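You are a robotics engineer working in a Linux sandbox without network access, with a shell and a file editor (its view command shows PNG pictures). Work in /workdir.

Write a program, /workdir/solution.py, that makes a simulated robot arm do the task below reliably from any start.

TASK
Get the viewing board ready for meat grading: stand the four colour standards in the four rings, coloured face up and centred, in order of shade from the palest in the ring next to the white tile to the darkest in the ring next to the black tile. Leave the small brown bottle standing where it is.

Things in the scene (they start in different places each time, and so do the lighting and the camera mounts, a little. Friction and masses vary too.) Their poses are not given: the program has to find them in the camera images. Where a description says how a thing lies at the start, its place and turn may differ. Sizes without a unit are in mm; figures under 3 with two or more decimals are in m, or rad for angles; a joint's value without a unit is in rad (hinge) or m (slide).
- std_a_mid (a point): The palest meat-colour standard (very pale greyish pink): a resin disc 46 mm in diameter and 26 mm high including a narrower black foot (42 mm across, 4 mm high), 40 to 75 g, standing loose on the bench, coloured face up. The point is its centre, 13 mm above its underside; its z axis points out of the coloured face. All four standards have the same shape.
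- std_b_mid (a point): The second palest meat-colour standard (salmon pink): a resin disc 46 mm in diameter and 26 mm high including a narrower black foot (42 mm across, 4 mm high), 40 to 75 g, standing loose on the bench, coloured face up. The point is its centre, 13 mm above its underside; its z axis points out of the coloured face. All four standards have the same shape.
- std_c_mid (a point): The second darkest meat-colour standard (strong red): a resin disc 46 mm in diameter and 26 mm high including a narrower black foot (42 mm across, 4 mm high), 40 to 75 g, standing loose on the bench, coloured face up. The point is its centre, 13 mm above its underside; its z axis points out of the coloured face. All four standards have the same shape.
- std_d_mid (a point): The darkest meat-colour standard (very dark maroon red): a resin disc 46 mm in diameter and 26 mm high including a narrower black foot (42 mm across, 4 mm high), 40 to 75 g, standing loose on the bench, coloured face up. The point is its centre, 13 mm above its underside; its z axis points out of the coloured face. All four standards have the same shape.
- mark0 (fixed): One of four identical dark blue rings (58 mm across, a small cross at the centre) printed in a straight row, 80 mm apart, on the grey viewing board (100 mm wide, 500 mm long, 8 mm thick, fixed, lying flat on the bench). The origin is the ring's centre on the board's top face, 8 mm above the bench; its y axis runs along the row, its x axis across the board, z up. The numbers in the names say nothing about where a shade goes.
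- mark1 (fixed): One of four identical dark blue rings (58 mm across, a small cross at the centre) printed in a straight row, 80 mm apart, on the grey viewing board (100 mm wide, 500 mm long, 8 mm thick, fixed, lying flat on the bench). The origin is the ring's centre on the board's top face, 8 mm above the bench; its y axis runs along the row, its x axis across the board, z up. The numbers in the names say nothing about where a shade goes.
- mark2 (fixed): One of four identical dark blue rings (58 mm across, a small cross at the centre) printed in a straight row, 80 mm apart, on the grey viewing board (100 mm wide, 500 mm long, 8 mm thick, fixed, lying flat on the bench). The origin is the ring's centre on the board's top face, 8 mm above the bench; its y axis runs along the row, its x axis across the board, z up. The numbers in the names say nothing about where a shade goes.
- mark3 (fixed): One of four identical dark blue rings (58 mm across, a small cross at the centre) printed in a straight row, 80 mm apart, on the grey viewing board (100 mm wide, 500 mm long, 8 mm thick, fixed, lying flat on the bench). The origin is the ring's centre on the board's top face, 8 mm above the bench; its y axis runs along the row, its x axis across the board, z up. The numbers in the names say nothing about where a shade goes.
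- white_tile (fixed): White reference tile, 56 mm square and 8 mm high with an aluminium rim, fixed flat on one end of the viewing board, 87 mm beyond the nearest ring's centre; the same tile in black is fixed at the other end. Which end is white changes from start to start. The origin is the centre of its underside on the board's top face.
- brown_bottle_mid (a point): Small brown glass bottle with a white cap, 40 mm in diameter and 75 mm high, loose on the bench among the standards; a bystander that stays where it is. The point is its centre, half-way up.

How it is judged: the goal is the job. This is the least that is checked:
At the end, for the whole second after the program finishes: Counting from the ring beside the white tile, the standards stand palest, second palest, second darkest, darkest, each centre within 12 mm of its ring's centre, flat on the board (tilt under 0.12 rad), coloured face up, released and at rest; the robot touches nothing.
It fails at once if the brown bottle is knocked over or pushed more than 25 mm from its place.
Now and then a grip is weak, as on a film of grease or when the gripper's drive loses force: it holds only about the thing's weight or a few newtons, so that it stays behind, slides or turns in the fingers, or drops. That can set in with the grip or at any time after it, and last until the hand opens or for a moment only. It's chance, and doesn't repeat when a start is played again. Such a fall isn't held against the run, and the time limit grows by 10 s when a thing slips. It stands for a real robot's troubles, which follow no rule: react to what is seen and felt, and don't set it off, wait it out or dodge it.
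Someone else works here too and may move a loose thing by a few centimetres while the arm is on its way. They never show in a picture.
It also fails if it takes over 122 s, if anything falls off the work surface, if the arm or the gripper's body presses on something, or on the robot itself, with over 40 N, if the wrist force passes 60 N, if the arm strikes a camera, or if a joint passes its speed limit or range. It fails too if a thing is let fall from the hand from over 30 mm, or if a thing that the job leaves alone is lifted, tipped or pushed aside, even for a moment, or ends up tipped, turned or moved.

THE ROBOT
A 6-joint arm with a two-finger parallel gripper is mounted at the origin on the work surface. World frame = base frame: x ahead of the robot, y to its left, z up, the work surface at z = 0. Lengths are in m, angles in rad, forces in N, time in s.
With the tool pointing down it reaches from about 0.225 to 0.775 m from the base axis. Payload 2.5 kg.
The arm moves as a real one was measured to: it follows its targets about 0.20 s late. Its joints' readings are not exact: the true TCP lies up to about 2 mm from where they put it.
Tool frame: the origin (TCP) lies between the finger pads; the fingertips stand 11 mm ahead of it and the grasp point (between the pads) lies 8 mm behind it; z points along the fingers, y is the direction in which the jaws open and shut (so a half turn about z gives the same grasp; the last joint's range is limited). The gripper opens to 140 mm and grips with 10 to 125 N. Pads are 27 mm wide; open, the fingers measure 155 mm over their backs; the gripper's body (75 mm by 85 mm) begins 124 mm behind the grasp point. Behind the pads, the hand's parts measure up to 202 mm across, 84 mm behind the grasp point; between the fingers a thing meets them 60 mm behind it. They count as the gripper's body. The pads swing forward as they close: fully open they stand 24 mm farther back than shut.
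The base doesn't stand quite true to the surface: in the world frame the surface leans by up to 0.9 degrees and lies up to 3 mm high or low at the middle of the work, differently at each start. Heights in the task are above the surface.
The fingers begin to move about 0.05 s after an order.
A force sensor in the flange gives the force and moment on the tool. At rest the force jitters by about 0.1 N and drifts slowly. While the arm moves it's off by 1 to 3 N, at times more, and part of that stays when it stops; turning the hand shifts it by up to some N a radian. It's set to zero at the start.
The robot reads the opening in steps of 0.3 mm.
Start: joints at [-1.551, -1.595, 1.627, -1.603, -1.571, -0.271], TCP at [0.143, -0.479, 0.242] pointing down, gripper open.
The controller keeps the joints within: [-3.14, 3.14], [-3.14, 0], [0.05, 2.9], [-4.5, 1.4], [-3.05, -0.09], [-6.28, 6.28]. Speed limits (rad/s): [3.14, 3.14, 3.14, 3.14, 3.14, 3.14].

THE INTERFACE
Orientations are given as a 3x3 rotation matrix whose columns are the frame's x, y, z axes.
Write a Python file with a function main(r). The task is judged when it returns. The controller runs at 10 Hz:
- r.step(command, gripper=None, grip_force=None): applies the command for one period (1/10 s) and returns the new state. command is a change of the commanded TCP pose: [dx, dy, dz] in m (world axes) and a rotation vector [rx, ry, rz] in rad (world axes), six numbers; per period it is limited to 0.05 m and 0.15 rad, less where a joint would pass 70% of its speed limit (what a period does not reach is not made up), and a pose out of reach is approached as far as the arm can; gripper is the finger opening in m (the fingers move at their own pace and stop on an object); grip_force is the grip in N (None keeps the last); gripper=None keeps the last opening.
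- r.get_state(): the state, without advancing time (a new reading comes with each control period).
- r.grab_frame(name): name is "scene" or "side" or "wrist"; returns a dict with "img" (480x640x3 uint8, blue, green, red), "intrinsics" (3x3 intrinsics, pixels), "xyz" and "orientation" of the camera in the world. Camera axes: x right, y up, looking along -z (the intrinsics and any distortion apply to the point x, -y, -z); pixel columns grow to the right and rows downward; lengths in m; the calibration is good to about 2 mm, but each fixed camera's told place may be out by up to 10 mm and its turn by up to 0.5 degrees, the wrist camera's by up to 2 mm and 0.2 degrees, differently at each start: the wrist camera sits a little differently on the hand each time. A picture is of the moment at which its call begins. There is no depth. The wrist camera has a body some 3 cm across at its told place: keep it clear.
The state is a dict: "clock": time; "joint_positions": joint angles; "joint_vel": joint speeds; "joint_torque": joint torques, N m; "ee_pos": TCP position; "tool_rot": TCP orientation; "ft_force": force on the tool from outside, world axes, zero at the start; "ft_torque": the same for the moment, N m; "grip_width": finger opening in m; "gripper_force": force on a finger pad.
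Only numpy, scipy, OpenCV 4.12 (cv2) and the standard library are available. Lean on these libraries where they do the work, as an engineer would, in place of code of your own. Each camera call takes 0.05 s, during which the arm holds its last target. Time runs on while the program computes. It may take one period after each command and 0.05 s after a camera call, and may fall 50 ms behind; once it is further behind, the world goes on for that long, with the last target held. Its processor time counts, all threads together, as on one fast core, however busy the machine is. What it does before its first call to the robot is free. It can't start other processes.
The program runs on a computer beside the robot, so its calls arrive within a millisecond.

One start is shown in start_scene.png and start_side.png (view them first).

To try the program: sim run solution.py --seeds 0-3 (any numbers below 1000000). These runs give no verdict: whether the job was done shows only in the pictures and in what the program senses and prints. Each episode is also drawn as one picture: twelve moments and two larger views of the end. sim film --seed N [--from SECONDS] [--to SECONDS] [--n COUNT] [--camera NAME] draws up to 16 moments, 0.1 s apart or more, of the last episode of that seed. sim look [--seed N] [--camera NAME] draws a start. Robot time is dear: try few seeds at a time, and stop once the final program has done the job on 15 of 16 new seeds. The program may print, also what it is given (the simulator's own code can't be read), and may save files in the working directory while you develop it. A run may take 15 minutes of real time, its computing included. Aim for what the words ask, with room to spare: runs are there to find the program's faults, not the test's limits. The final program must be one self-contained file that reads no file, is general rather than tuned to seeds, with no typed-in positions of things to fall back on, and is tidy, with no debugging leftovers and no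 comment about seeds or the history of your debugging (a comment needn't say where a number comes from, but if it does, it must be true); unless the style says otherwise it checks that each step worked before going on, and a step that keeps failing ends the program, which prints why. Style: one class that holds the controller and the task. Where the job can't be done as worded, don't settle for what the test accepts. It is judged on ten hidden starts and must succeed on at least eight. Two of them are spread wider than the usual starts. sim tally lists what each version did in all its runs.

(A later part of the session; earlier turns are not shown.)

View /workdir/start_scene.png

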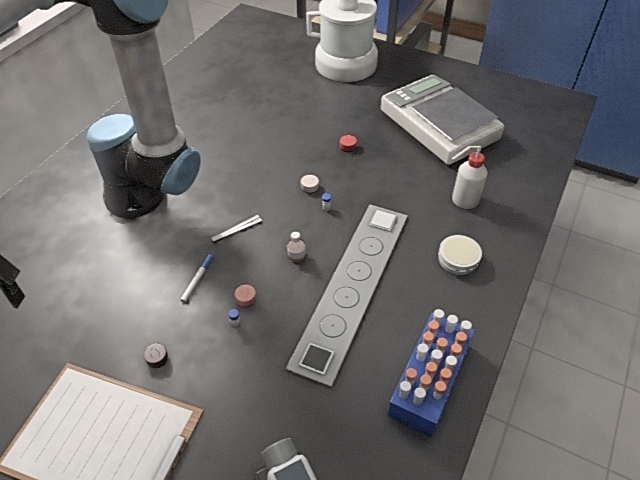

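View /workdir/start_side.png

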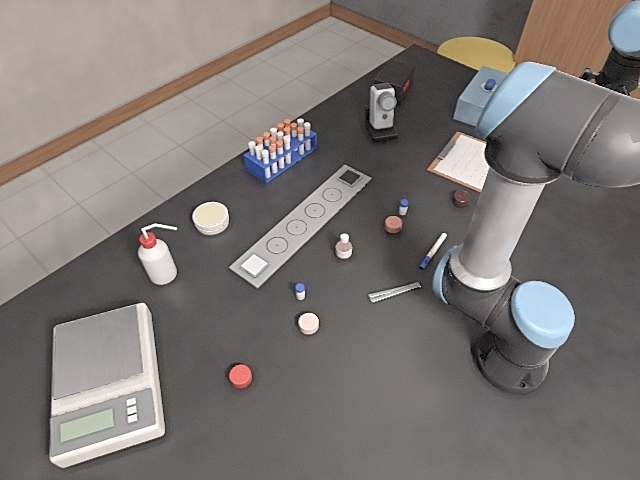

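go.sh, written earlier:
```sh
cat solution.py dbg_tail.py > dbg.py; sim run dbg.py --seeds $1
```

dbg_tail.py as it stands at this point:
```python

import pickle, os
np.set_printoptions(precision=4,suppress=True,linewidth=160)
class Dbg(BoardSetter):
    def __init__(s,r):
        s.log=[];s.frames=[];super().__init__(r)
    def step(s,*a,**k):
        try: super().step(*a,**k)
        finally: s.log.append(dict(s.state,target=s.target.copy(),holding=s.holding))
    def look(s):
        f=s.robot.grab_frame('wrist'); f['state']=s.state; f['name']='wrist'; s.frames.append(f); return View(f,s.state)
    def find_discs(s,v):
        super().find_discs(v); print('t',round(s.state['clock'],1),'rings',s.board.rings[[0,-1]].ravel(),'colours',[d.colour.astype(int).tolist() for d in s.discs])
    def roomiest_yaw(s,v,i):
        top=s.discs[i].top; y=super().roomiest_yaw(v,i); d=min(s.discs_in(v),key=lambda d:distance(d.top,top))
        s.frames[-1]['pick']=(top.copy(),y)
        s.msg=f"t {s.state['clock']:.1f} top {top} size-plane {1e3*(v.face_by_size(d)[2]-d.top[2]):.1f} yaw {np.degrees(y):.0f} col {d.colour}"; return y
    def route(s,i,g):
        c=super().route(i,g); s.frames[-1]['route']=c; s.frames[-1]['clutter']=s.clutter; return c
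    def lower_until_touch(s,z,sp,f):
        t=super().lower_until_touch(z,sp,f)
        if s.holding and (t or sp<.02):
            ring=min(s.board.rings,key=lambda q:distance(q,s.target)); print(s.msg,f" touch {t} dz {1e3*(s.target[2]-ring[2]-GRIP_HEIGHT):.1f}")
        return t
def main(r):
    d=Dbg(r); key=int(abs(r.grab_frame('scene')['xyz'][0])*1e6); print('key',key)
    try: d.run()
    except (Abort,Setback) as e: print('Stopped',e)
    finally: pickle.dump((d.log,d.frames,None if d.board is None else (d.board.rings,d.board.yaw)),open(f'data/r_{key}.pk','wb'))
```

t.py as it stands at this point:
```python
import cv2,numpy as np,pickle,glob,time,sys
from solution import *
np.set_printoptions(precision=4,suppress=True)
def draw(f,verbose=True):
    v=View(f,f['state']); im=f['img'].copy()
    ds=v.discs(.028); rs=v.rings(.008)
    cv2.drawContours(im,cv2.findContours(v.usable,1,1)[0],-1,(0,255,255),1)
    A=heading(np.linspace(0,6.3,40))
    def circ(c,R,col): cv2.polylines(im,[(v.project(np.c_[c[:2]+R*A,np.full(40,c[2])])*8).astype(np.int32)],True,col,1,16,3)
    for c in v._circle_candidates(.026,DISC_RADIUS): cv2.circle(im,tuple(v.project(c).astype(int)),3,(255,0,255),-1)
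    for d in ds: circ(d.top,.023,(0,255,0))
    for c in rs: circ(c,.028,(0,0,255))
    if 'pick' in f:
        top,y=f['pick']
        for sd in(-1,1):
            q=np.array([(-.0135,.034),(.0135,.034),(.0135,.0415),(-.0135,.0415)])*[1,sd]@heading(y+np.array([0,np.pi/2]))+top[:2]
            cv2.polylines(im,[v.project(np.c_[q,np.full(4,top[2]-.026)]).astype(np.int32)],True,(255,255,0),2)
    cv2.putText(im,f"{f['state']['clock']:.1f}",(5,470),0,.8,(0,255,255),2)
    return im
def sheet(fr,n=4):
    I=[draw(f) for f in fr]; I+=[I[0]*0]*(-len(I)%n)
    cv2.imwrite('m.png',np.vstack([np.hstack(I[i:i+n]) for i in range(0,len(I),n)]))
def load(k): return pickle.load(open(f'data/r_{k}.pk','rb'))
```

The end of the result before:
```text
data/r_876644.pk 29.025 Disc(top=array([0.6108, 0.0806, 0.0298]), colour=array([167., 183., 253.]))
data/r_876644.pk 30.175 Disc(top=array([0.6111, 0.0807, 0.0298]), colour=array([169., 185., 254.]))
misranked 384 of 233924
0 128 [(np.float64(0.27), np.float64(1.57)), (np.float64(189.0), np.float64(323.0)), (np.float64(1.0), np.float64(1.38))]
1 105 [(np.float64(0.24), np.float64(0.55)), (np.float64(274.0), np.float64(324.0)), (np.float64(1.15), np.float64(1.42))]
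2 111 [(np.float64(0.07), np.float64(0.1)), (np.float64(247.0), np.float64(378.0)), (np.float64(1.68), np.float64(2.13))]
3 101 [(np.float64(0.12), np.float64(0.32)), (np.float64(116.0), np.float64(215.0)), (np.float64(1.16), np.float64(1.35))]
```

```bash
cd /workdir; cp solution.py old_solution.py; cat > solution.py <<'E'
"""Stand four meat-colour standards in the rings of the viewing board, palest beside the white tile.

The wrist camera sweeps the bench for the rings, the standards and whatever is in the way. Each
standard is measured again from straight above, gripped where the fingers have most room, carried
round the clutter and set down by touch. A last look at the board confirms the result, and anything
that was dropped or moved is fetched again.

Records used throughout:
    view   a wrist picture: image, eye (camera position), matrix (projection), usable (pixel mask)
    disc   a standard: top (centre of its coloured face), colour (of that face, BGR)
    board  rings (4 centres), tiles (2 centres), centre, yaw (of the axis across it, pointing away)
"""
from itertools import combinations
from types import SimpleNamespace

import cv2
import numpy as np
from scipy import ndimage
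from scipy.optimize import least_squares

# The things (m).
DISC_RADIUS = 0.023
DISC_HEIGHT = 0.026
FACE_RADIUS = 0.0225                     # what the outline of a face measures in pictures
DARK_FACE_RADIUS = 0.0222                # the same for a dark face
RING_RADIUS = 0.028                      # middle of the printed line
ROW_LENGTH = 0.240
TILE_OFFSET = ROW_LENGTH / 2 + 0.087
TILE_HEIGHT = 0.008
TILE_RADIUS = 0.036                      # of a circle that nearly covers it
BOARD_HEIGHT = 0.008
BOARD_HALF_SIZE = np.array([0.050, 0.250])
SHADES = ("palest", "second palest", "second darkest", "darkest")

# The hand (m, N).
OPENING = 0.068
RELEASE_OPENING = 0.062
GRIP_HEIGHT = 0.019                      # TCP above the underside of a held standard
HAND_ROOM = 0.050                        # kept free round the TCP while carrying
GRIP_FORCE = 20.0
TOUCH_FORCE = 4.0
BUMP_FORCE = 8.0

# TCP heights above the bench (m).
SURVEY_HEIGHT = 0.34
BOARD_VIEW_HEIGHT = 0.26
CLOSE_VIEW_HEIGHT = 0.15
TRAVEL_HEIGHT = GRIP_HEIGHT + 0.090      # a held standard clears the bottle
HOP_HEIGHT = GRIP_HEIGHT + 0.044         # it clears the tiles and the other standards
SKIM_HEIGHT = GRIP_HEIGHT + 0.020        # it clears the board

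# Camera stations that cover the arm's reach ahead of it. Later sweeps serve if something is missing.
SWEEPS = ([(0.48, y) for y in np.linspace(-0.42, 0.38, 5)],
          [(0.60, y) for y in np.linspace(-0.32, 0.28, 4)],
          [(0.36, y) for y in np.linspace(-0.52, 0.48, 6)])
SURVEY_YAW = -np.pi / 2                  # the long side of the picture lies along x

# Motion (m, rad, s).
PERIOD = 0.1
REACH = (0.26, 0.76)
FREE_SPEED = 0.42
CARRY_SPEED = 0.22
APPROACH_SPEED = 0.15
TURN_SPEED = 1.3
ACCELERATION = 1.8

# Top-down pictures and the map of the bench.
PIXEL = 0.001
MAP_CORNER = np.array([0.10, -0.65])
MAP_SIZE = (800, 1300)

CENTRED = 0.006                          # a standard farther than this from its ring is moved
MAX_TRIES = 5


class Abort(Exception):
    """The job cannot go on."""


class Setback(Exception):
    """A step failed in a way that a fresh look and another try may mend."""


# Geometry

def heading(angle):
    """Horizontal unit vector(s) at the given angle(s)."""
    return np.stack([np.cos(angle), np.sin(angle)], axis=-1)


def axes(yaw):
    """The horizontal x and y axes of a frame with the given yaw, as rows."""
    return heading(yaw + np.array([0, np.pi / 2]))


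def distance(a, b):
    """Horizontal distance between two points."""
    return float(np.hypot(a[0] - b[0], a[1] - b[1]))


def board_through(first, last):
    """The board whose end rings lie at the given points."""
    centre, along = (first + last) / 2, (last - first) / np.linalg.norm(last - first)
    across = np.cross(along, [0, 0, 1])
    across *= np.sign(across @ centre)
    return SimpleNamespace(rings=np.linspace(first, last, 4), centre=centre, yaw=np.arctan2(across[1], across[0]),
                           tiles=centre + np.outer([-TILE_OFFSET, TILE_OFFSET], along) + [0, 0, TILE_HEIGHT])


def board_coordinates(board, xy):
    """Across and along the board, from its centre."""
    return (xy - board.centre[:2]) @ axes(board.yaw).T


def on_board(board, point, margin=0.0):
    return np.all(np.abs(board_coordinates(board, point[:2])) < BOARD_HALF_SIZE + margin)


def bench_z(board, point):
    """Height of the bench under a point, following the lean of the row."""
    row = board.rings[-1] - board.rings[0]
    along = (point[:2] - board.centre[:2]) @ row[:2] / (row[:2] @ row[:2])
    return board.centre[2] + along * row[2] - BOARD_HEIGHT


def support_z(board, point):
    """Height of the surface that a thing at the point stands on."""
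    return bench_z(board, point) + BOARD_HEIGHT * on_board(board, point)


# Pictures

def make_view(frame, state):
    """A view from a wrist frame, with the fingers and their links masked out."""
    view = SimpleNamespace(image=frame["img"], eye=np.asarray(frame["xyz"], float),
                           matrix=frame["intrinsics"] @ np.diag([1, -1, -1]) @ np.transpose(frame["orientation"]),
                           usable=np.full(frame["img"].shape[:2], 255, np.uint8))
    gap = state["grip_width"] / 2
    pad = [(x, gap + y, z) for x in (-0.016, 0.016) for y in (-0.002, 0.012) for z in (0.011, -0.06)]
    link = [(x, y, z) for x in (-0.022, 0.022)
            for y, z in ((gap, -0.05), (gap + 0.05, -0.05), (0.004, -0.15), (0.08, -0.15))]
    for part in (pad, link):
        for side in (-1, 1):
            corners = state["ee_pos"] + (np.array(part) * [1, side, 1]) @ state["tool_rot"].T
            cv2.fillConvexPoly(view.usable, cv2.convexHull(project(view, corners).astype(np.int32)), 0)
    return view


def project(view, points):
    p = (points - view.eye) @ view.matrix.T
    return p[..., :2] / p[..., 2:]


def at_height(view, point, z):
    """The point of height z on the line of sight through the given point."""
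    return view.eye + (point - view.eye) * (z - view.eye[2]) / (point[2] - view.eye[2])


def sample(view, xy, z):
    """The colours at a grid of points of height z, and which of them are visible."""
    uv = project(view, np.dstack([xy, np.full(xy.shape[:2], z)])).astype(np.float32)
    colours, usable = (cv2.remap(image, uv, None, cv2.INTER_LINEAR) for image in (view.image, view.usable))
    return colours.astype(float), usable == 255


def colours_around(view, centre, radii):
    """The visible colours on horizontal circles about a centre, one per row."""
    xy = centre[:2] + np.reshape(radii, (-1, 1, 1)) * heading(np.arange(32) * np.pi / 16)
    colours, visible = sample(view, xy, centre[2])
    return colours[visible]


def top_down(view, z, corner, size):
    """The plane of height z seen from above (columns along x, rows along y), and where it shows."""
    plane = np.column_stack([[PIXEL, 0, 0], [0, PIXEL, 0], np.append(corner, z) - view.eye])
    warp = dict(M=view.matrix @ plane, dsize=size, flags=cv2.WARP_INVERSE_MAP | cv2.INTER_LINEAR)
    seen = cv2.erode(cv2.warpPerspective(view.usable, **warp), np.ones((7, 7), np.uint8)) == 255
    return cv2.warpPerspective(view.image, **warp), seen


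def gradient_products(image):
    """The products gx gx, gy gy and gx gy of the gradient, summed over the colour channels."""
    image = cv2.GaussianBlur(image.astype(np.float32), (0, 0), 0.8)
    gx, gy = (cv2.Sobel(image, cv2.CV_32F, dx, 1 - dx, scale=1 / 8) for dx in (1, 0))
    return [cv2.transform(product, np.ones((1, 3))) for product in (gx * gx, gy * gy, gx * gy)]


def outlines(view, z, corner, size):
    """Top-down mask of the outlines of things, and where it is valid.

    A shadow's outline is faint, colourless and nowhere brighter than the bench, and is left out.
    """
    image, seen = top_down(view, z, corner, size)
    xx, yy, _ = gradient_products(image)
    grey = cv2.cvtColor(image, cv2.COLOR_BGR2GRAY)
    bright = grey > cv2.medianBlur(grey, 71) + 25.0
    coloured = cv2.absdiff(image[..., 0], image[..., 2]) > 25
    solid = cv2.dilate((bright | coloured).astype(np.uint8), np.ones((5, 5), np.uint8)) > 0
    edges = seen & (np.sqrt(xx + yy) > np.where(solid, 12, 32))
    _, labels, stats, _ = cv2.connectedComponentsWithStats(edges.astype(np.uint8))
    return edges & (stats[:, cv2.CC_STAT_AREA] > 30)[labels], seen


def room_around(blocked):
    """Distance of each cell of a top-down mask from the nearest blocked one."""
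    return PIXEL * cv2.distanceTransform((blocked == 0).astype(np.uint8), cv2.DIST_L2, 5)


def erase_circle(bench_map, centre, radius):
    cv2.circle(bench_map, tuple(int(c) for c in (centre[:2] - MAP_CORNER) / PIXEL), int(radius / PIXEL), 0, -1)


def circle_candidates(view, z, radius):
    """Rough centres of horizontal circles of the given radius: peaks of radial edge agreement."""
    h, w = view.usable.shape
    rays = np.array([[0, 0, 1], [w, 0, 1], [0, h, 1], [w, h, 1]]) @ np.linalg.inv(view.matrix).T
    footprint = view.eye[:2] + rays[:, :2] * (z - view.eye[2]) / rays[:, 2:]
    corner = footprint.min(axis=0)
    image, seen = top_down(view, z, corner, tuple((np.ptp(footprint, axis=0) / PIXEL).astype(int)))
    xx, yy, xy = gradient_products(image)
    weight = seen / (xx + yy + 6.0 ** 2)
    n = int(radius / PIXEL) + 4
    y, x = np.mgrid[-n:n + 1, -n:n + 1]
    band, angle = np.exp(-0.5 * (np.hypot(x, y) - radius / PIXEL) ** 2), np.arctan2(y, x)
    score = (cv2.filter2D((xx - yy) * weight, -1, band * np.cos(2 * angle))
             + cv2.filter2D(2 * xy * weight, -1, band * np.sin(2 * angle))) / band.sum()
    rows, columns = np.nonzero((score > 0.25) & (score == cv2.dilate(score, np.ones((41, 41), np.uint8))))
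    return [np.append(corner + PIXEL * np.array(cell), z) for cell in zip(columns, rows)]


def fit_circle(view, guess, radius, normals, locate):
    """Fit a circle to the points that locate() picks on radial colour profiles: (centre, radius) or None."""
    xy = guess[:2] + (radius + np.linspace(-0.005, 0.005, 51))[:, None] * normals[:, None]
    profiles, visible = sample(view, xy, guess[2])
    whole = np.flatnonzero(visible.all(axis=1))
    if len(whole) < 20:
        return None
    points = xy[whole, locate(profiles[whole])]
    fit = least_squares(lambda p: np.linalg.norm(points - p[:2], axis=1) - p[2],
                        np.append(guess[:2], radius), loss="soft_l1", f_scale=0.0003, max_nfev=20)
    if np.mean(np.abs(fit.fun) < 0.001) < 0.65 or not 0.88 < fit.x[2] / radius < 1.07:
        return None
    return np.append(fit.x[:2], guess[2]), fit.x[2]


def fit_ring(view, guess):
    """Fit a printed ring to the darkest point of each profile."""
    def darkest(profiles):
        return ndimage.gaussian_filter1d(profiles[..., 2], 4, axis=1).argmin(axis=1)

    return fit_circle(view, guess, RING_RADIUS, heading(np.arange(64) * np.pi / 32), darkest)


def fit_face(view, guess):
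    """Fit a standard's face to the first clear edge of each profile; a ring may lie just beyond it."""
    def first_edge(profiles):
        tones = np.dstack([profiles.mean(axis=2), 3 * (profiles[..., 2] - profiles[..., 1])])
        change = np.linalg.norm(ndimage.gaussian_filter1d(tones, 2.5, axis=1, order=1), axis=2)
        peaks = change == ndimage.maximum_filter1d(change, 11, axis=1)
        return (peaks & (change >= 0.5 * change.max(axis=1, keepdims=True))).argmax(axis=1)

    normals = heading(np.arange(64) * np.pi / 32)
    flank_hidden = normals @ (view.eye - guess)[:2] < DISC_RADIUS
    return fit_circle(view, guess, DISC_RADIUS, normals[flank_hidden], first_edge)


def detect_rings(view):
    """Centres of the empty rings, taken to lie at the board's nominal height."""
    found = []
    for centre, radius in filter(None, (fit_ring(view, c) for c in circle_candidates(view, BOARD_HEIGHT, RING_RADIUS))):
        inside, line, outside = (np.median(colours_around(view, centre, radius + d)[:, 2]) for d in (-0.01, 0, 0.007))
        if line < 0.85 * min(inside, outside) and abs(inside / outside - 1) < 0.2:
            found.append(centre)
    return found


def detect_discs(view, board):
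    """The standards that show an even, warm-coloured face, each at the height of what it stands on."""
    z = bench_z(board, view.eye) + DISC_HEIGHT + BOARD_HEIGHT / 2
    found = []
    for centre, _ in filter(None, (fit_face(view, c) for c in circle_candidates(view, z, DISC_RADIUS))):
        face = colours_around(view, centre, np.linspace(0.004, 0.0185, 8))
        colour = np.median(face, axis=0)
        around = np.median(colours_around(view, centre, DISC_RADIUS + np.array([0.001, 0.010, 0.014])), axis=0)
        even = np.percentile(np.abs(face - colour).max(axis=1), 88) < 30
        warm = min(colour[2] - colour[0], (colour - around) @ [-1, 0, 1]) > 8
        if even and warm:
            top = at_height(view, centre, support_z(board, centre) + DISC_HEIGHT)
            found.append(SimpleNamespace(top=top, colour=colour))
    return found


def distinct_discs(views, board):
    """One entry per standard in the views: the sighting from most nearly above it."""
    sightings = [(distance(view.eye, disc.top), disc) for view in views for disc in detect_discs(view, board)]
    discs = []
    for _, disc in sorted(sightings, key=lambda sighting: sighting[0]):
        if all(distance(other.top, disc.top) > 0.04 for other in discs):
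            discs.append(disc)
    return discs


def height_by_size(view, disc):
    """Height of a face seen from straight above, from its apparent size."""
    fit = fit_face(view, disc.top)
    if fit is None:
        return disc.top[2]
    radius = np.interp(disc.colour[2], [160, 190], [DARK_FACE_RADIUS, FACE_RADIUS])
    return view.eye[2] + (disc.top[2] - view.eye[2]) * radius / fit[1]


def by_shade(discs):
    """The four standards, palest first, ranked in ways that glare and shadow hardly affect.

    The palest has the yellowest hue, the darkest has least red in it, and of the other two the
    darker is the more saturated.
    """
    blue, green, red = np.array([disc.colour for disc in discs]).T
    *rest, palest = np.argsort(np.arctan2(green - blue + 3, red - green))
    darkest, *rest = sorted(rest, key=lambda i: 2 * red[i] - green[i])
    return [discs[i] for i in (palest, *sorted(rest, key=lambda i: red[i] / green[i]), darkest)]


def fit_board(view, centres):
    """The board's pose from four ring centres in a view: their known spacing gives height and lean."""
    def row(p):
        return p[:3] + np.outer(np.linspace(-0.5, 0.5, 4) * ROW_LENGTH, np.append(heading(p[3]), p[4]))

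    def misfit(p):
        return np.append(project(view, row(p)) - project(view, centres), 10 * p[4])

    direction = centres[-1] - centres[0]
    guess = np.append(centres.mean(axis=0), [np.arctan2(direction[1], direction[0]), 0.0])
    return board_through(*row(least_squares(misfit, guess).x)[[0, -1]])


class BoardSetter:
    """The arm's controller and the task."""

    def __init__(self, robot):
        self.robot = robot
        self.state = robot.get_state()
        self.target, self.yaw = self.measured_pose()
        eye = robot.grab_frame("wrist")["xyz"]
        self.camera_offset = axes(self.yaw) @ (eye - self.target)[:2]
        self.holding = False
        self.board = None        # its rings count from the white tile
        self.discs = []          # palest first
        self.clutter = None      # map of what to keep away from, the unseen included

    # Motion

    def measured_pose(self):
        """Position and yaw of the tool, which always points down."""
        return np.array(self.state["ee_pos"]), np.arctan2(self.state["tool_rot"][1, 0], self.state["tool_rot"][0, 0])

    def step(self, position=None, yaw=None, opening=None):
        """Run one control period towards the given pose; notice if a held standard has gone."""
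        position = self.target if position is None else np.array(position)
        yaw = self.yaw if yaw is None else yaw
        command = np.concatenate([position - self.target, [0.0, 0.0, yaw - self.yaw]])
        self.state = self.robot.step(command, gripper=opening, grip_force=GRIP_FORCE)
        self.target, self.yaw = position, yaw
        if self.holding and not self.disc_between_fingers():
            self.holding = False
            raise Setback("it slipped out of the fingers")

    def disc_between_fingers(self):
        return abs(self.state["grip_width"] - 2 * DISC_RADIUS) < 0.005

    def settle(self, tolerance=0.0006):
        """Wait for the arm to catch up, making up for any part of a move that its limits cut off."""
        goal, goal_yaw = self.target, self.yaw
        for _ in range(3):
            for _ in range(10):
                position, yaw = self.measured_pose()
                if np.linalg.norm(position - goal) < tolerance and abs(yaw - goal_yaw) < 0.03:
                    return
                self.step()
            self.target, self.yaw = self.measured_pose()
            self.follow(goal, goal_yaw, APPROACH_SPEED)
        raise Setback("the arm did not reach its target")

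    def follow(self, path, yaw=None, speed=FREE_SPEED):
        """Lead the target smoothly through the points of a path, turning to the given yaw."""
        path = np.vstack([self.target, path])
        lengths = np.append(0, np.cumsum(np.linalg.norm(np.diff(path, axis=0), axis=1)))
        start_yaw, turn = self.yaw, 0.0 if yaw is None else yaw - self.yaw
        duration = max(1.5 * lengths[-1] / speed, np.sqrt(6 * lengths[-1] / ACCELERATION),
                       1.5 * abs(turn) / TURN_SPEED, PERIOD)
        rest_force = self.state["ft_force"][2]
        for t in np.linspace(0, 1, int(np.ceil(duration / PERIOD)) + 1)[1:]:
            share = t * t * (3 - 2 * t)
            self.step([np.interp(share * lengths[-1], lengths, axis) for axis in path.T], start_yaw + share * turn)
            if self.state["ft_force"][2] - rest_force > BUMP_FORCE:
                self.step(self.state["ee_pos"] + [0, 0, 0.005])
                raise Setback("the hand met something")

    def move_vertically(self, z, speed):
        self.follow(np.append(self.target[:2], z), speed=speed)

    def lower_until_touch(self, z, speed, rest_force):
        """Go down to z at a steady speed. True if something pushed back before that."""
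        while self.target[2] > z:
            self.step(np.append(self.target[:2], max(z, self.target[2] - speed * PERIOD)))
            if self.state["ft_force"][2] - rest_force > TOUCH_FORCE:
                self.step(np.append(self.target[:2], self.state["ee_pos"][2]))
                return True
        return False

    def work_fingers(self, opening):
        """Order an opening and wait until the fingers have stopped."""
        self.step(opening=opening)
        for _ in range(20):
            width = self.state["grip_width"]
            self.step()
            if abs(self.state["grip_width"] - width) < 0.0005:
                return

    def rise(self):
        """Go straight up to the height at which the hand clears everything."""
        z = bench_z(self.board, self.target) + TRAVEL_HEIGHT
        if self.target[2] < z:
            self.move_vertically(z, CARRY_SPEED)
            self.settle(0.008)

    # Seeing

    def look(self):
        return make_view(self.robot.grab_frame("wrist"), self.state)

    def look_from(self, xy, z, yaw):
        """Take a picture with the camera above xy (as far as the arm reaches) and the TCP at height z."""
        tcp = xy - self.camera_offset @ axes(yaw)
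        reach = np.linalg.norm(tcp)
        self.follow(np.append(tcp * np.clip(reach, *REACH) / reach, z), yaw)
        self.settle()
        return self.look()

    def look_at_board(self, board, shift=0.02):
        """A picture of the whole board, from a little short of its middle."""
        return self.look_from(board.centre[:2] - shift * heading(board.yaw), BOARD_VIEW_HEIGHT, board.yaw)

    def sweep(self, stations):
        """Pictures from a line of stations, begun at the nearer end."""
        if distance(stations[-1], self.target) < distance(stations[0], self.target):
            stations = stations[::-1]
        return [self.look_from(np.array(xy), SURVEY_HEIGHT, SURVEY_YAW) for xy in stations]

    def survey(self):
        """Find the board if it is not yet known, then the standards and the clutter."""
        views, discs = [], []
        for stations in SWEEPS:
            views += self.sweep(stations)
            self.board = self.board or self.find_board(views)
            if self.board is None:
                continue
            discs = distinct_discs(views, self.board)
            if len(discs) > 4:
                discs = self.confirm(discs)
            if len(discs) == 4:
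                self.discs = by_shade(discs)
                clutter, seen = self.map_clutter(views)
                self.clutter = clutter | ~seen
                return
        if self.board is None:
            raise Abort("the board with its four rings and two tiles was not found")
        raise Abort(f"{len(discs)} standards were seen standing face up, not 4")

    def find_board(self, views):
        """Find the row of rings in the views, measure it from above and tell its ends apart; or None."""
        def misfit(pair):
            return abs(distance(*pair) - ROW_LENGTH)

        ends = min(combinations([c for view in views for c in detect_rings(view)], 2), key=misfit, default=None)
        if ends is None or misfit(ends) > 0.015:
            return None
        rough = board_through(*ends)
        for shift in (0.02, 0.05, 0.0):
            view = self.look_at_board(rough, shift)
            seen = detect_rings(view)
            centres = [c for ring in rough.rings for c in seen if distance(c, ring) < 0.02]
            if len(centres) == 4:
                board = fit_board(view, np.array(centres))
                first, last = (np.median(np.vstack([colours_around(v, tile, [0.005, 0.010, 0.015])
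                                                    for v in views + [view]])) for tile in board.tiles)
                if abs(first - last) > 30:
                    return board if first > last else board_through(*board.rings[[-1, 0]])
        return None

    def confirm(self, candidates):
        """Those of the candidates that still look like standards from straight above."""
        discs = []
        for candidate in candidates:
            if self.measure(candidate, discs) is not None:
                discs.append(candidate)
        return discs

    def measure(self, disc, others):
        """Update a standard's place from straight above. Returns the view, or None if it is gone."""
        for _ in range(3):
            view = self.look_from(disc.top[:2] + 0.008 * heading(self.board.yaw),
                                  support_z(self.board, disc.top) + CLOSE_VIEW_HEIGHT, self.board.yaw)
            found = min(self.strays(view, others), key=lambda d: distance(d.top, disc.top), default=None)
            if found is None or distance(found.top, disc.top) > 0.07:
                break
            disc.top = found.top
            if distance(found.top, view.eye) < 0.018:
                by_size = height_by_size(view, found)   # counts for more if it rests on something
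                disc.top = at_height(view, found.top, max((by_size + found.top[2]) / 2, by_size - 0.004))
                return view
        return None

    def strays(self, view, known):
        """The standards in a view that are none of the known ones."""
        return [d for d in detect_discs(view, self.board) if all(distance(d.top, k.top) > 0.015 for k in known)]

    def map_clutter(self, views):
        """Map of all outlines but the board's and the standards', and map of what was seen."""
        edges, seen = zip(*(outlines(view, self.board.centre[2], MAP_CORNER, MAP_SIZE) for view in views))
        clutter = np.any(edges, axis=0).astype(np.uint8)
        corners = (BOARD_HALF_SIZE + 0.010) * np.array([[1, 1], [1, -1], [-1, -1], [-1, 1]])
        corners = self.board.centre[:2] + corners @ axes(self.board.yaw)
        cv2.fillConvexPoly(clutter, ((corners - MAP_CORNER) / PIXEL).astype(np.int32), 0)
        for disc in self.discs:
            erase_circle(clutter, disc.top, 0.040)
        return clutter, np.any(seen, axis=0)

    # Planning

    def others(self, index):
        return self.discs[:index] + self.discs[index + 1:]

    def in_place(self, index):
        return distance(self.discs[index].top, self.board.rings[index]) < CENTRED

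    def next_to_move(self):
        """The nearest standard that is out of place and whose ring is free; None when all are in place."""
        astray = [i for i in range(4) if not self.in_place(i)]
        free = [i for i in astray if all(distance(o.top, self.board.rings[i]) > 0.066 for o in self.others(i))]
        if astray and not free:
            raise Abort("the rings left to fill are blocked by other standards")
        return min(free, key=lambda i: distance(self.discs[i].top, self.target), default=None)

    def roomiest_yaw(self, view, index):
        """The yaw at which the open fingers keep farthest from whatever is round a standard."""
        top, half = self.discs[index].top, 0.11
        floor = top[2] - DISC_HEIGHT
        corner, size = top[:2] - half, (int(2 * half / PIXEL),) * 2
        xy = corner + PIXEL * np.dstack(np.indices(size)[::-1])

        def distance_from(point):
            return np.linalg.norm(xy - point[:2], axis=2)

        blocked, _ = outlines(view, floor, corner, size)
        blocked &= (distance_from(top) > 0.028) & (distance_from(at_height(view, top, floor)) > 0.030)
        for ring in self.board.rings:   # the printed lines are no obstacle
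            blocked &= np.abs(distance_from(at_height(view, ring, floor)) - RING_RADIUS) > 0.005
        for other in self.others(index):
            blocked |= distance_from(other.top) < DISC_RADIUS
        room = room_around(blocked)

        def least_room(yaw, inner, outer):
            footprint = [(x, side * y) for x in np.linspace(-0.014, 0.014, 7)
                         for y in np.linspace(inner, outer, 7) for side in (-1, 1)]
            cells = ((footprint @ axes(yaw) + half) / PIXEL).astype(int)
            return room[cells[:, 1], cells[:, 0]].min()

        def merit(yaw):
            pads, links = least_room(yaw, DISC_RADIUS, OPENING / 2 + 0.008), least_room(yaw, 0.045, 0.075)
            return min(pads, 0.025) + 0.3 * min(links, 0.020) - 0.002 * abs(yaw - self.board.yaw)

        return max(self.board.yaw + np.radians(np.arange(-90, 91, 5)), key=merit)

    def route(self, index, goal):
        """The TCP's path for carrying a standard from here to above the goal.

        It keeps over bare bench where it can, and as low as it can, so that a standard that slips
        out hits nothing and stays face up.
        """
        low_things = [(tile, TILE_RADIUS) for tile in self.board.tiles]
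        for other in range(4):   # one that is still on the bench may have been moved since it was seen
            if other != index:
                low_things.append((self.discs[other].top, DISC_RADIUS + (0 if self.in_place(other) else 0.025)))

        # The candidates are cubic Bezier curves, with every pair of handles from a fan.
        t = np.linspace(0, 1, 61)[:, None]
        fan = np.vstack([np.zeros(2)] + [r * heading(np.arange(12) * np.pi / 6) for r in (0.08, 0.17, 0.28)])[:, None]
        straight = self.target[:2] + t * t * (3 - 2 * t) * (goal - self.target)[:2]
        curves = (straight + 3 * t * (1 - t) * ((1 - t) * fan[:, None] + t * fan)).reshape(-1, len(t), 2)

        cells = ((curves - MAP_CORNER) / PIXEL).astype(int).clip(0, np.array(MAP_SIZE) - 1)
        room = room_around(self.clutter)[cells[..., 1], cells[..., 0]]
        low_room = np.min([np.linalg.norm(curves - c[:2], axis=2) - r for c, r in low_things], axis=0)
        heights = np.select([room < HAND_ROOM, low_room < HAND_ROOM - 0.005], [TRAVEL_HEIGHT, HOP_HEIGHT], SKIM_HEIGHT)
        reach = np.linalg.norm(curves, axis=2)
        out_of_bounds = (board_coordinates(self.board, curves)[..., 0] > 0.01) | (reach < REACH[0]) | (reach > REACH[1])
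        crowding = np.clip(1 - np.minimum(room, low_room + 0.02) / 0.07, 0, 1) ** 2
        toll = 1 + 100 * (heights - SKIM_HEIGHT) + 25 * crowding + 100 * out_of_bounds
        strides = np.linalg.norm(np.diff(curves, axis=1, prepend=curves[:, :1]), axis=2)
        best = np.argmin((strides * toll).sum(axis=1))

        # Climb ahead of each obstacle and come down after it, on ramps.
        along = np.cumsum(strides[best])
        ramps = heights[best] - 1.5 * np.maximum(np.abs(along[:, None] - along) - 0.015, 0)
        return np.column_stack([curves[best], ramps.max(axis=1) + [bench_z(self.board, xy) for xy in curves[best]]])

    # The steps of the job

    def pick(self, index):
        """Grip a standard, unless a close look shows it to be in its ring already."""
        disc = self.discs[index]
        view = self.measure(disc, self.others(index))
        if view is None:
            raise Setback("it is not where it was")
        if self.in_place(index):
            return
        self.clutter |= self.map_clutter([view])[0]
        erase_circle(self.clutter, disc.top, 0.030)
        grip_z = disc.top[2] - DISC_HEIGHT + GRIP_HEIGHT
        above = np.append(disc.top[:2], bench_z(self.board, disc.top) + TRAVEL_HEIGHT)
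        self.follow(above, self.roomiest_yaw(view, index))
        self.settle(0.003)
        self.move_vertically(grip_z + 0.028, APPROACH_SPEED)
        self.settle(0.001)
        face = fit_face(self.look(), disc.top)
        if face is None or distance(face[0], disc.top) > 0.005:
            raise Setback("it is no longer under the hand")
        if self.lower_until_touch(grip_z, 0.035, self.state["ft_force"][2]):
            raise Setback("a finger came down on something")
        self.settle(0.001)
        self.work_fingers(0.0)
        if not self.disc_between_fingers():
            raise Setback("the fingers did not close on it")
        if self.state["gripper_force"] < GRIP_FORCE / 2:
            raise Setback("the grip is weak")
        self.holding = True

    def place(self, index, spot):
        """Carry the held standard to a spot, lower it until it stands, and let go."""
        path = self.route(index, spot)
        self.move_vertically(path[0, 2], APPROACH_SPEED)
        self.settle(0.004)
        self.follow(path[1:], self.board.yaw, CARRY_SPEED)
        self.settle(0.001)
        touch_z = spot[2] + GRIP_HEIGHT
        rest_force = self.state["ft_force"][2]
        if not self.lower_until_touch(touch_z + 0.006, 0.030, rest_force):
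            # A weak grip lets it slide up unfelt, so the search ends short of the fingertips touching.
            self.lower_until_touch(touch_z - 0.006, 0.010, rest_force)
        if self.target[2] > touch_z + 0.020:
            raise Setback("its place is not clear")
        self.let_go()
        self.discs[index].top = spot + [0, 0, DISC_HEIGHT]

    def let_go(self):
        self.holding = False
        self.work_fingers(RELEASE_OPENING)
        if self.state["grip_width"] < RELEASE_OPENING - 0.008:
            raise Setback("the fingers did not open")
        self.rise()
        self.step(opening=OPENING)

    def recover(self, index):
        """Free the hand and find the standard again, nearby or else by a new survey."""
        if self.holding:   # something was in the way: put it back and see what has changed
            self.rise()
            self.place(index, self.discs[index].top - [0, 0, DISC_HEIGHT])
        else:
            self.let_go()
            view = self.look_from(self.target[:2], BOARD_VIEW_HEIGHT, self.board.yaw)
            strays = self.strays(view, self.others(index))
            if len(strays) == 1:
                self.discs[index].top = strays[0].top
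                return
        self.survey()

    def fill_rings(self):
        """Move every standard that is out of place."""
        tries = [0] * 4
        while (index := self.next_to_move()) is not None:
            tries[index] += 1
            if tries[index] > MAX_TRIES:
                raise Abort(f"the {SHADES[index]} standard is not in its ring after {MAX_TRIES} tries")
            try:
                self.pick(index)
                if self.holding:
                    self.place(index, self.board.rings[index])
            except Setback as setback:
                print(f"The {SHADES[index]} standard: {setback}. Looking again.")
                self.recover(index)

    def inspect(self):
        """Look at the whole board. True if the four standards stand centred and in order."""
        view = self.look_at_board(self.board)
        discs = [d for d in detect_discs(view, self.board) if on_board(self.board, d.top, 0.02)]
        if len(discs) != 4:
            self.survey()
            return False
        self.discs = by_shade(discs)
        return self.next_to_move() is None

    def run(self):
        self.step(opening=OPENING)
        self.survey()
        for _ in range(MAX_TRIES):
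            self.fill_rings()
            if self.inspect():
                offsets = (f"{1000 * distance(d.top, ring):.1f}" for d, ring in zip(self.discs, self.board.rings))
                print(f"Done: the standards stand in order, {', '.join(offsets)} mm from the rings' centres.")
                return
            print("The board did not pass its inspection. Going over it again.")
        raise Abort("the board keeps failing its inspection")


def main(r):
    try:
        BoardSetter(r).run()
    except (Abort, Setback) as reason:
        print(f"Stopped: {reason}.")
E
awk 'length>120' solution.py; sim run solution.py --seeds 100-103
```

```text
seed 100: ran (56.68 s, 1.08 s of it while the program computed)
  peaks (forces smoothed over 0.04 s; joint_speed as a share of its limit): {'wrist_N': 13.52, 'joint_speed': 0.6}
  printed:
    Done: the standards stand in order, 1.8, 0.5, 0.6, 1.1 mm from the rings' centres.
seed 101: ran (56.43 s, 1.03 s of it while the program computed)
  peaks (forces smoothed over 0.04 s; joint_speed as a share of its limit): {'wrist_N': 18.0, 'joint_speed': 0.61}
  printed:
    Done: the standards stand in order, 1.0, 0.9, 0.3, 1.2 mm from the rings' centres.
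seed 102: ran (58.63 s, 1.27 s of it while the program computed)
  peaks (forces smoothed over 0.04 s; joint_speed as a share of its limit): {'wrist_N': 18.94, 'joint_speed': 0.58}; upsets: ['std_a was moved 26 mm at 43.8 s']
  printed:
    Done: the standards stand in order, 0.6, 0.2, 0.6, 0.8 mm from the rings' centres.
seed 103: ran (107.45 s, 3.45 s of it while the program computed)
  peaks (forces smoothed over 0.04 s; joint_speed as a share of its limit): {'wrist_N': 15.15, 'joint_speed': 0.55}; upsets: ['std_a was moved 18 mm at 11.7 s']
  printed:
    The palest standard: it is not where it was. Looking again.
    The palest standard: it is not where it was. Looking again.
    The palest standard: it is not where it was. Looking again.
    The palest standard: it is not where it was. Looking again.
    The palest standard: it is not where it was. Looking again.
    Stopped: the palest standard is not in its ring after 5 tries.
seed 100 drawn, picture: /workdir/pics/film_39_100.png
seed 101 drawn, picture: /workdir/pics/film_39_101.png
seed 102 drawn, picture: /workdir/pics/film_39_102.png
seed 103 drawn, picture: /workdir/pics/film_39_103.png
4 run
```

```bash
cd /workdir; cat > dbg_tail.py <<'E'

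import pickle
class Dbg(BoardSetter):
    def __init__(s,r):
        s.log=[];s.frames=[];super().__init__(r)
    def step(s,*a,**k):
        try: super().step(*a,**k)
        finally: s.log.append(dict(s.state,target=s.target.copy(),holding=s.holding))
        if s.state['clock']>STOP: raise Abort('debug stop')
    def look(s):
        f=s.robot.grab_frame('wrist'); f['state']=s.state; s.frames.append(f); return make_view(f,s.state)
STOP=15
def main(r):
    d=Dbg(r); key=int(abs(r.grab_frame('scene')['xyz'][0])*1e6); print('key',key)
    try: d.run()
    except (Abort,Setback) as e: print('Stopped',e)
    finally: pickle.dump((d.log,d.frames,None if d.board is None else (d.board.rings,d.board.yaw)),open(f'data/r_{key}.pk','wb'))
E
cat > t.py <<'E'
import cv2,numpy as np,pickle,glob,time,sys
from solution import *
np.set_printoptions(precision=4,suppress=True,linewidth=160)
def load(k):
    l,f,b=pickle.load(open(f'data/r_{k}.pk','rb')); return l,f,board_through(*b[0][[0,-1]])
def draw(f,b):
    v=make_view(f,f['state']); im=f['img'].copy(); A=heading(np.linspace(0,6.3,40))
    for c in circle_candidates(v,.03,DISC_RADIUS): cv2.circle(im,tuple(project(v,c).astype(int)),3,(255,0,255),-1)
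    for d in detect_discs(v,b): cv2.polylines(im,[project(v,np.c_[d.top[:2]+.023*A,np.full(40,d.top[2])]).astype(np.int32)],True,(0,255,0))
    cv2.putText(im,f"{f['state']['clock']:.1f}",(5,470),0,.8,(0,255,255),2); return im
def sheet(fr,b,n=4):
    I=[draw(f,b) for f in fr]; I+=[I[0]*0]*(-len(I)%n)
    cv2.imwrite('m.png',np.vstack([np.hstack(I[i:i+n]) for i in range(0,len(I),n)]))
E
sh go.sh 103 | tee o.txt; K=$(awk '/key/{print $2}' o.txt); python3 -c "
from t import *
l,fr,b=load($K); sheet(fr,b)
for f in fr:
  v=make_view(f,f['state'])
  for c in circle_candidates(v,.03,.023):
    fit=fit_face(v,c)
    if fit: print(f['state']['clock'],fit,np.median(colours_around(v,c,[.005,.015]),axis=0),np.median(colours_around(v,fit[0],[.024,.033,.037]),axis=0))
"
```

View /workdir/m.png

```text
seed 103: ran (16.37 s, 0.97 s of it while the program computed)
  peaks (forces smoothed over 0.04 s; joint_speed as a share of its limit): {'wrist_N': 1.32, 'joint_speed': 0.55}; upsets: ['std_a was moved 18 mm at 11.8 s']
  printed:
    key 876430
    Stopped debug stop
seed 103 drawn, picture: /workdir/pics/film_40_103.png
1 run
3.55 (array([ 0.3528, -0.2613,  0.03  ]), np.float64(0.02168006403033414)) [133. 137. 170.] [122. 125. 129.]
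3.55 (array([ 0.5508, -0.0576,  0.03  ]), np.float64(0.022538302973307545)) [191.  210.5 255. ] [112. 115. 126.]
5.0 (array([ 0.5483, -0.0551,  0.03  ]), np.float64(0.02235427773082357)) [186. 205. 255.] [116.  120.5 137.5]
5.0 (array([0.4277, 0.0238, 0.03  ]), np.float64(0.020536796688238566)) [199.5 209.  219. ] [100. 103. 107.]
5.0 (array([0.4983, 0.0841, 0.03  ]), np.float64(0.022135993611472678)) [104. 111. 212.] [84.5 87.  98. ]
6.45 (array([0.4485, 0.1855, 0.03  ]), np.float64(0.022344742162489106)) [206. 221. 241.] [85.5 91.  97. ]
10.6167 (array([ 0.551 , -0.0564,  0.03  ]), np.float64(0.022122924243529046)) [182. 201. 255.] [103.5 109.  128. ]
10.6167 (array([0.5011, 0.0826, 0.03  ]), np.float64(0.022147077442009028)) [105. 111. 204.] [ 88.  91. 101.]
12.6083 (array([ 0.5485, -0.0555,  0.03  ]), np.float64(0.022180005194760842)) [203. 224. 255.] [128.5 133.  144. ]
12.6083 (array([0.499, 0.082, 0.03 ]), np.float64(0.02194000233927651)) [123. 131. 246.] [102.  104.5 118. ]
12.6083 (array([0.4515, 0.1627, 0.03  ]), np.float64(0.02209328913105775)) [254. 255. 255.] [143. 152. 159.]
14.6167 (array([ 0.5511, -0.055 ,  0.03  ]), np.float64(0.021780729348868547)) [186. 205. 255.] [106. 109. 122.]
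14.6167 (array([0.5018, 0.0812, 0.03  ]), np.float64(0.021615466901947367)) [100.  106.5 201. ] [80. 82. 95.]
```

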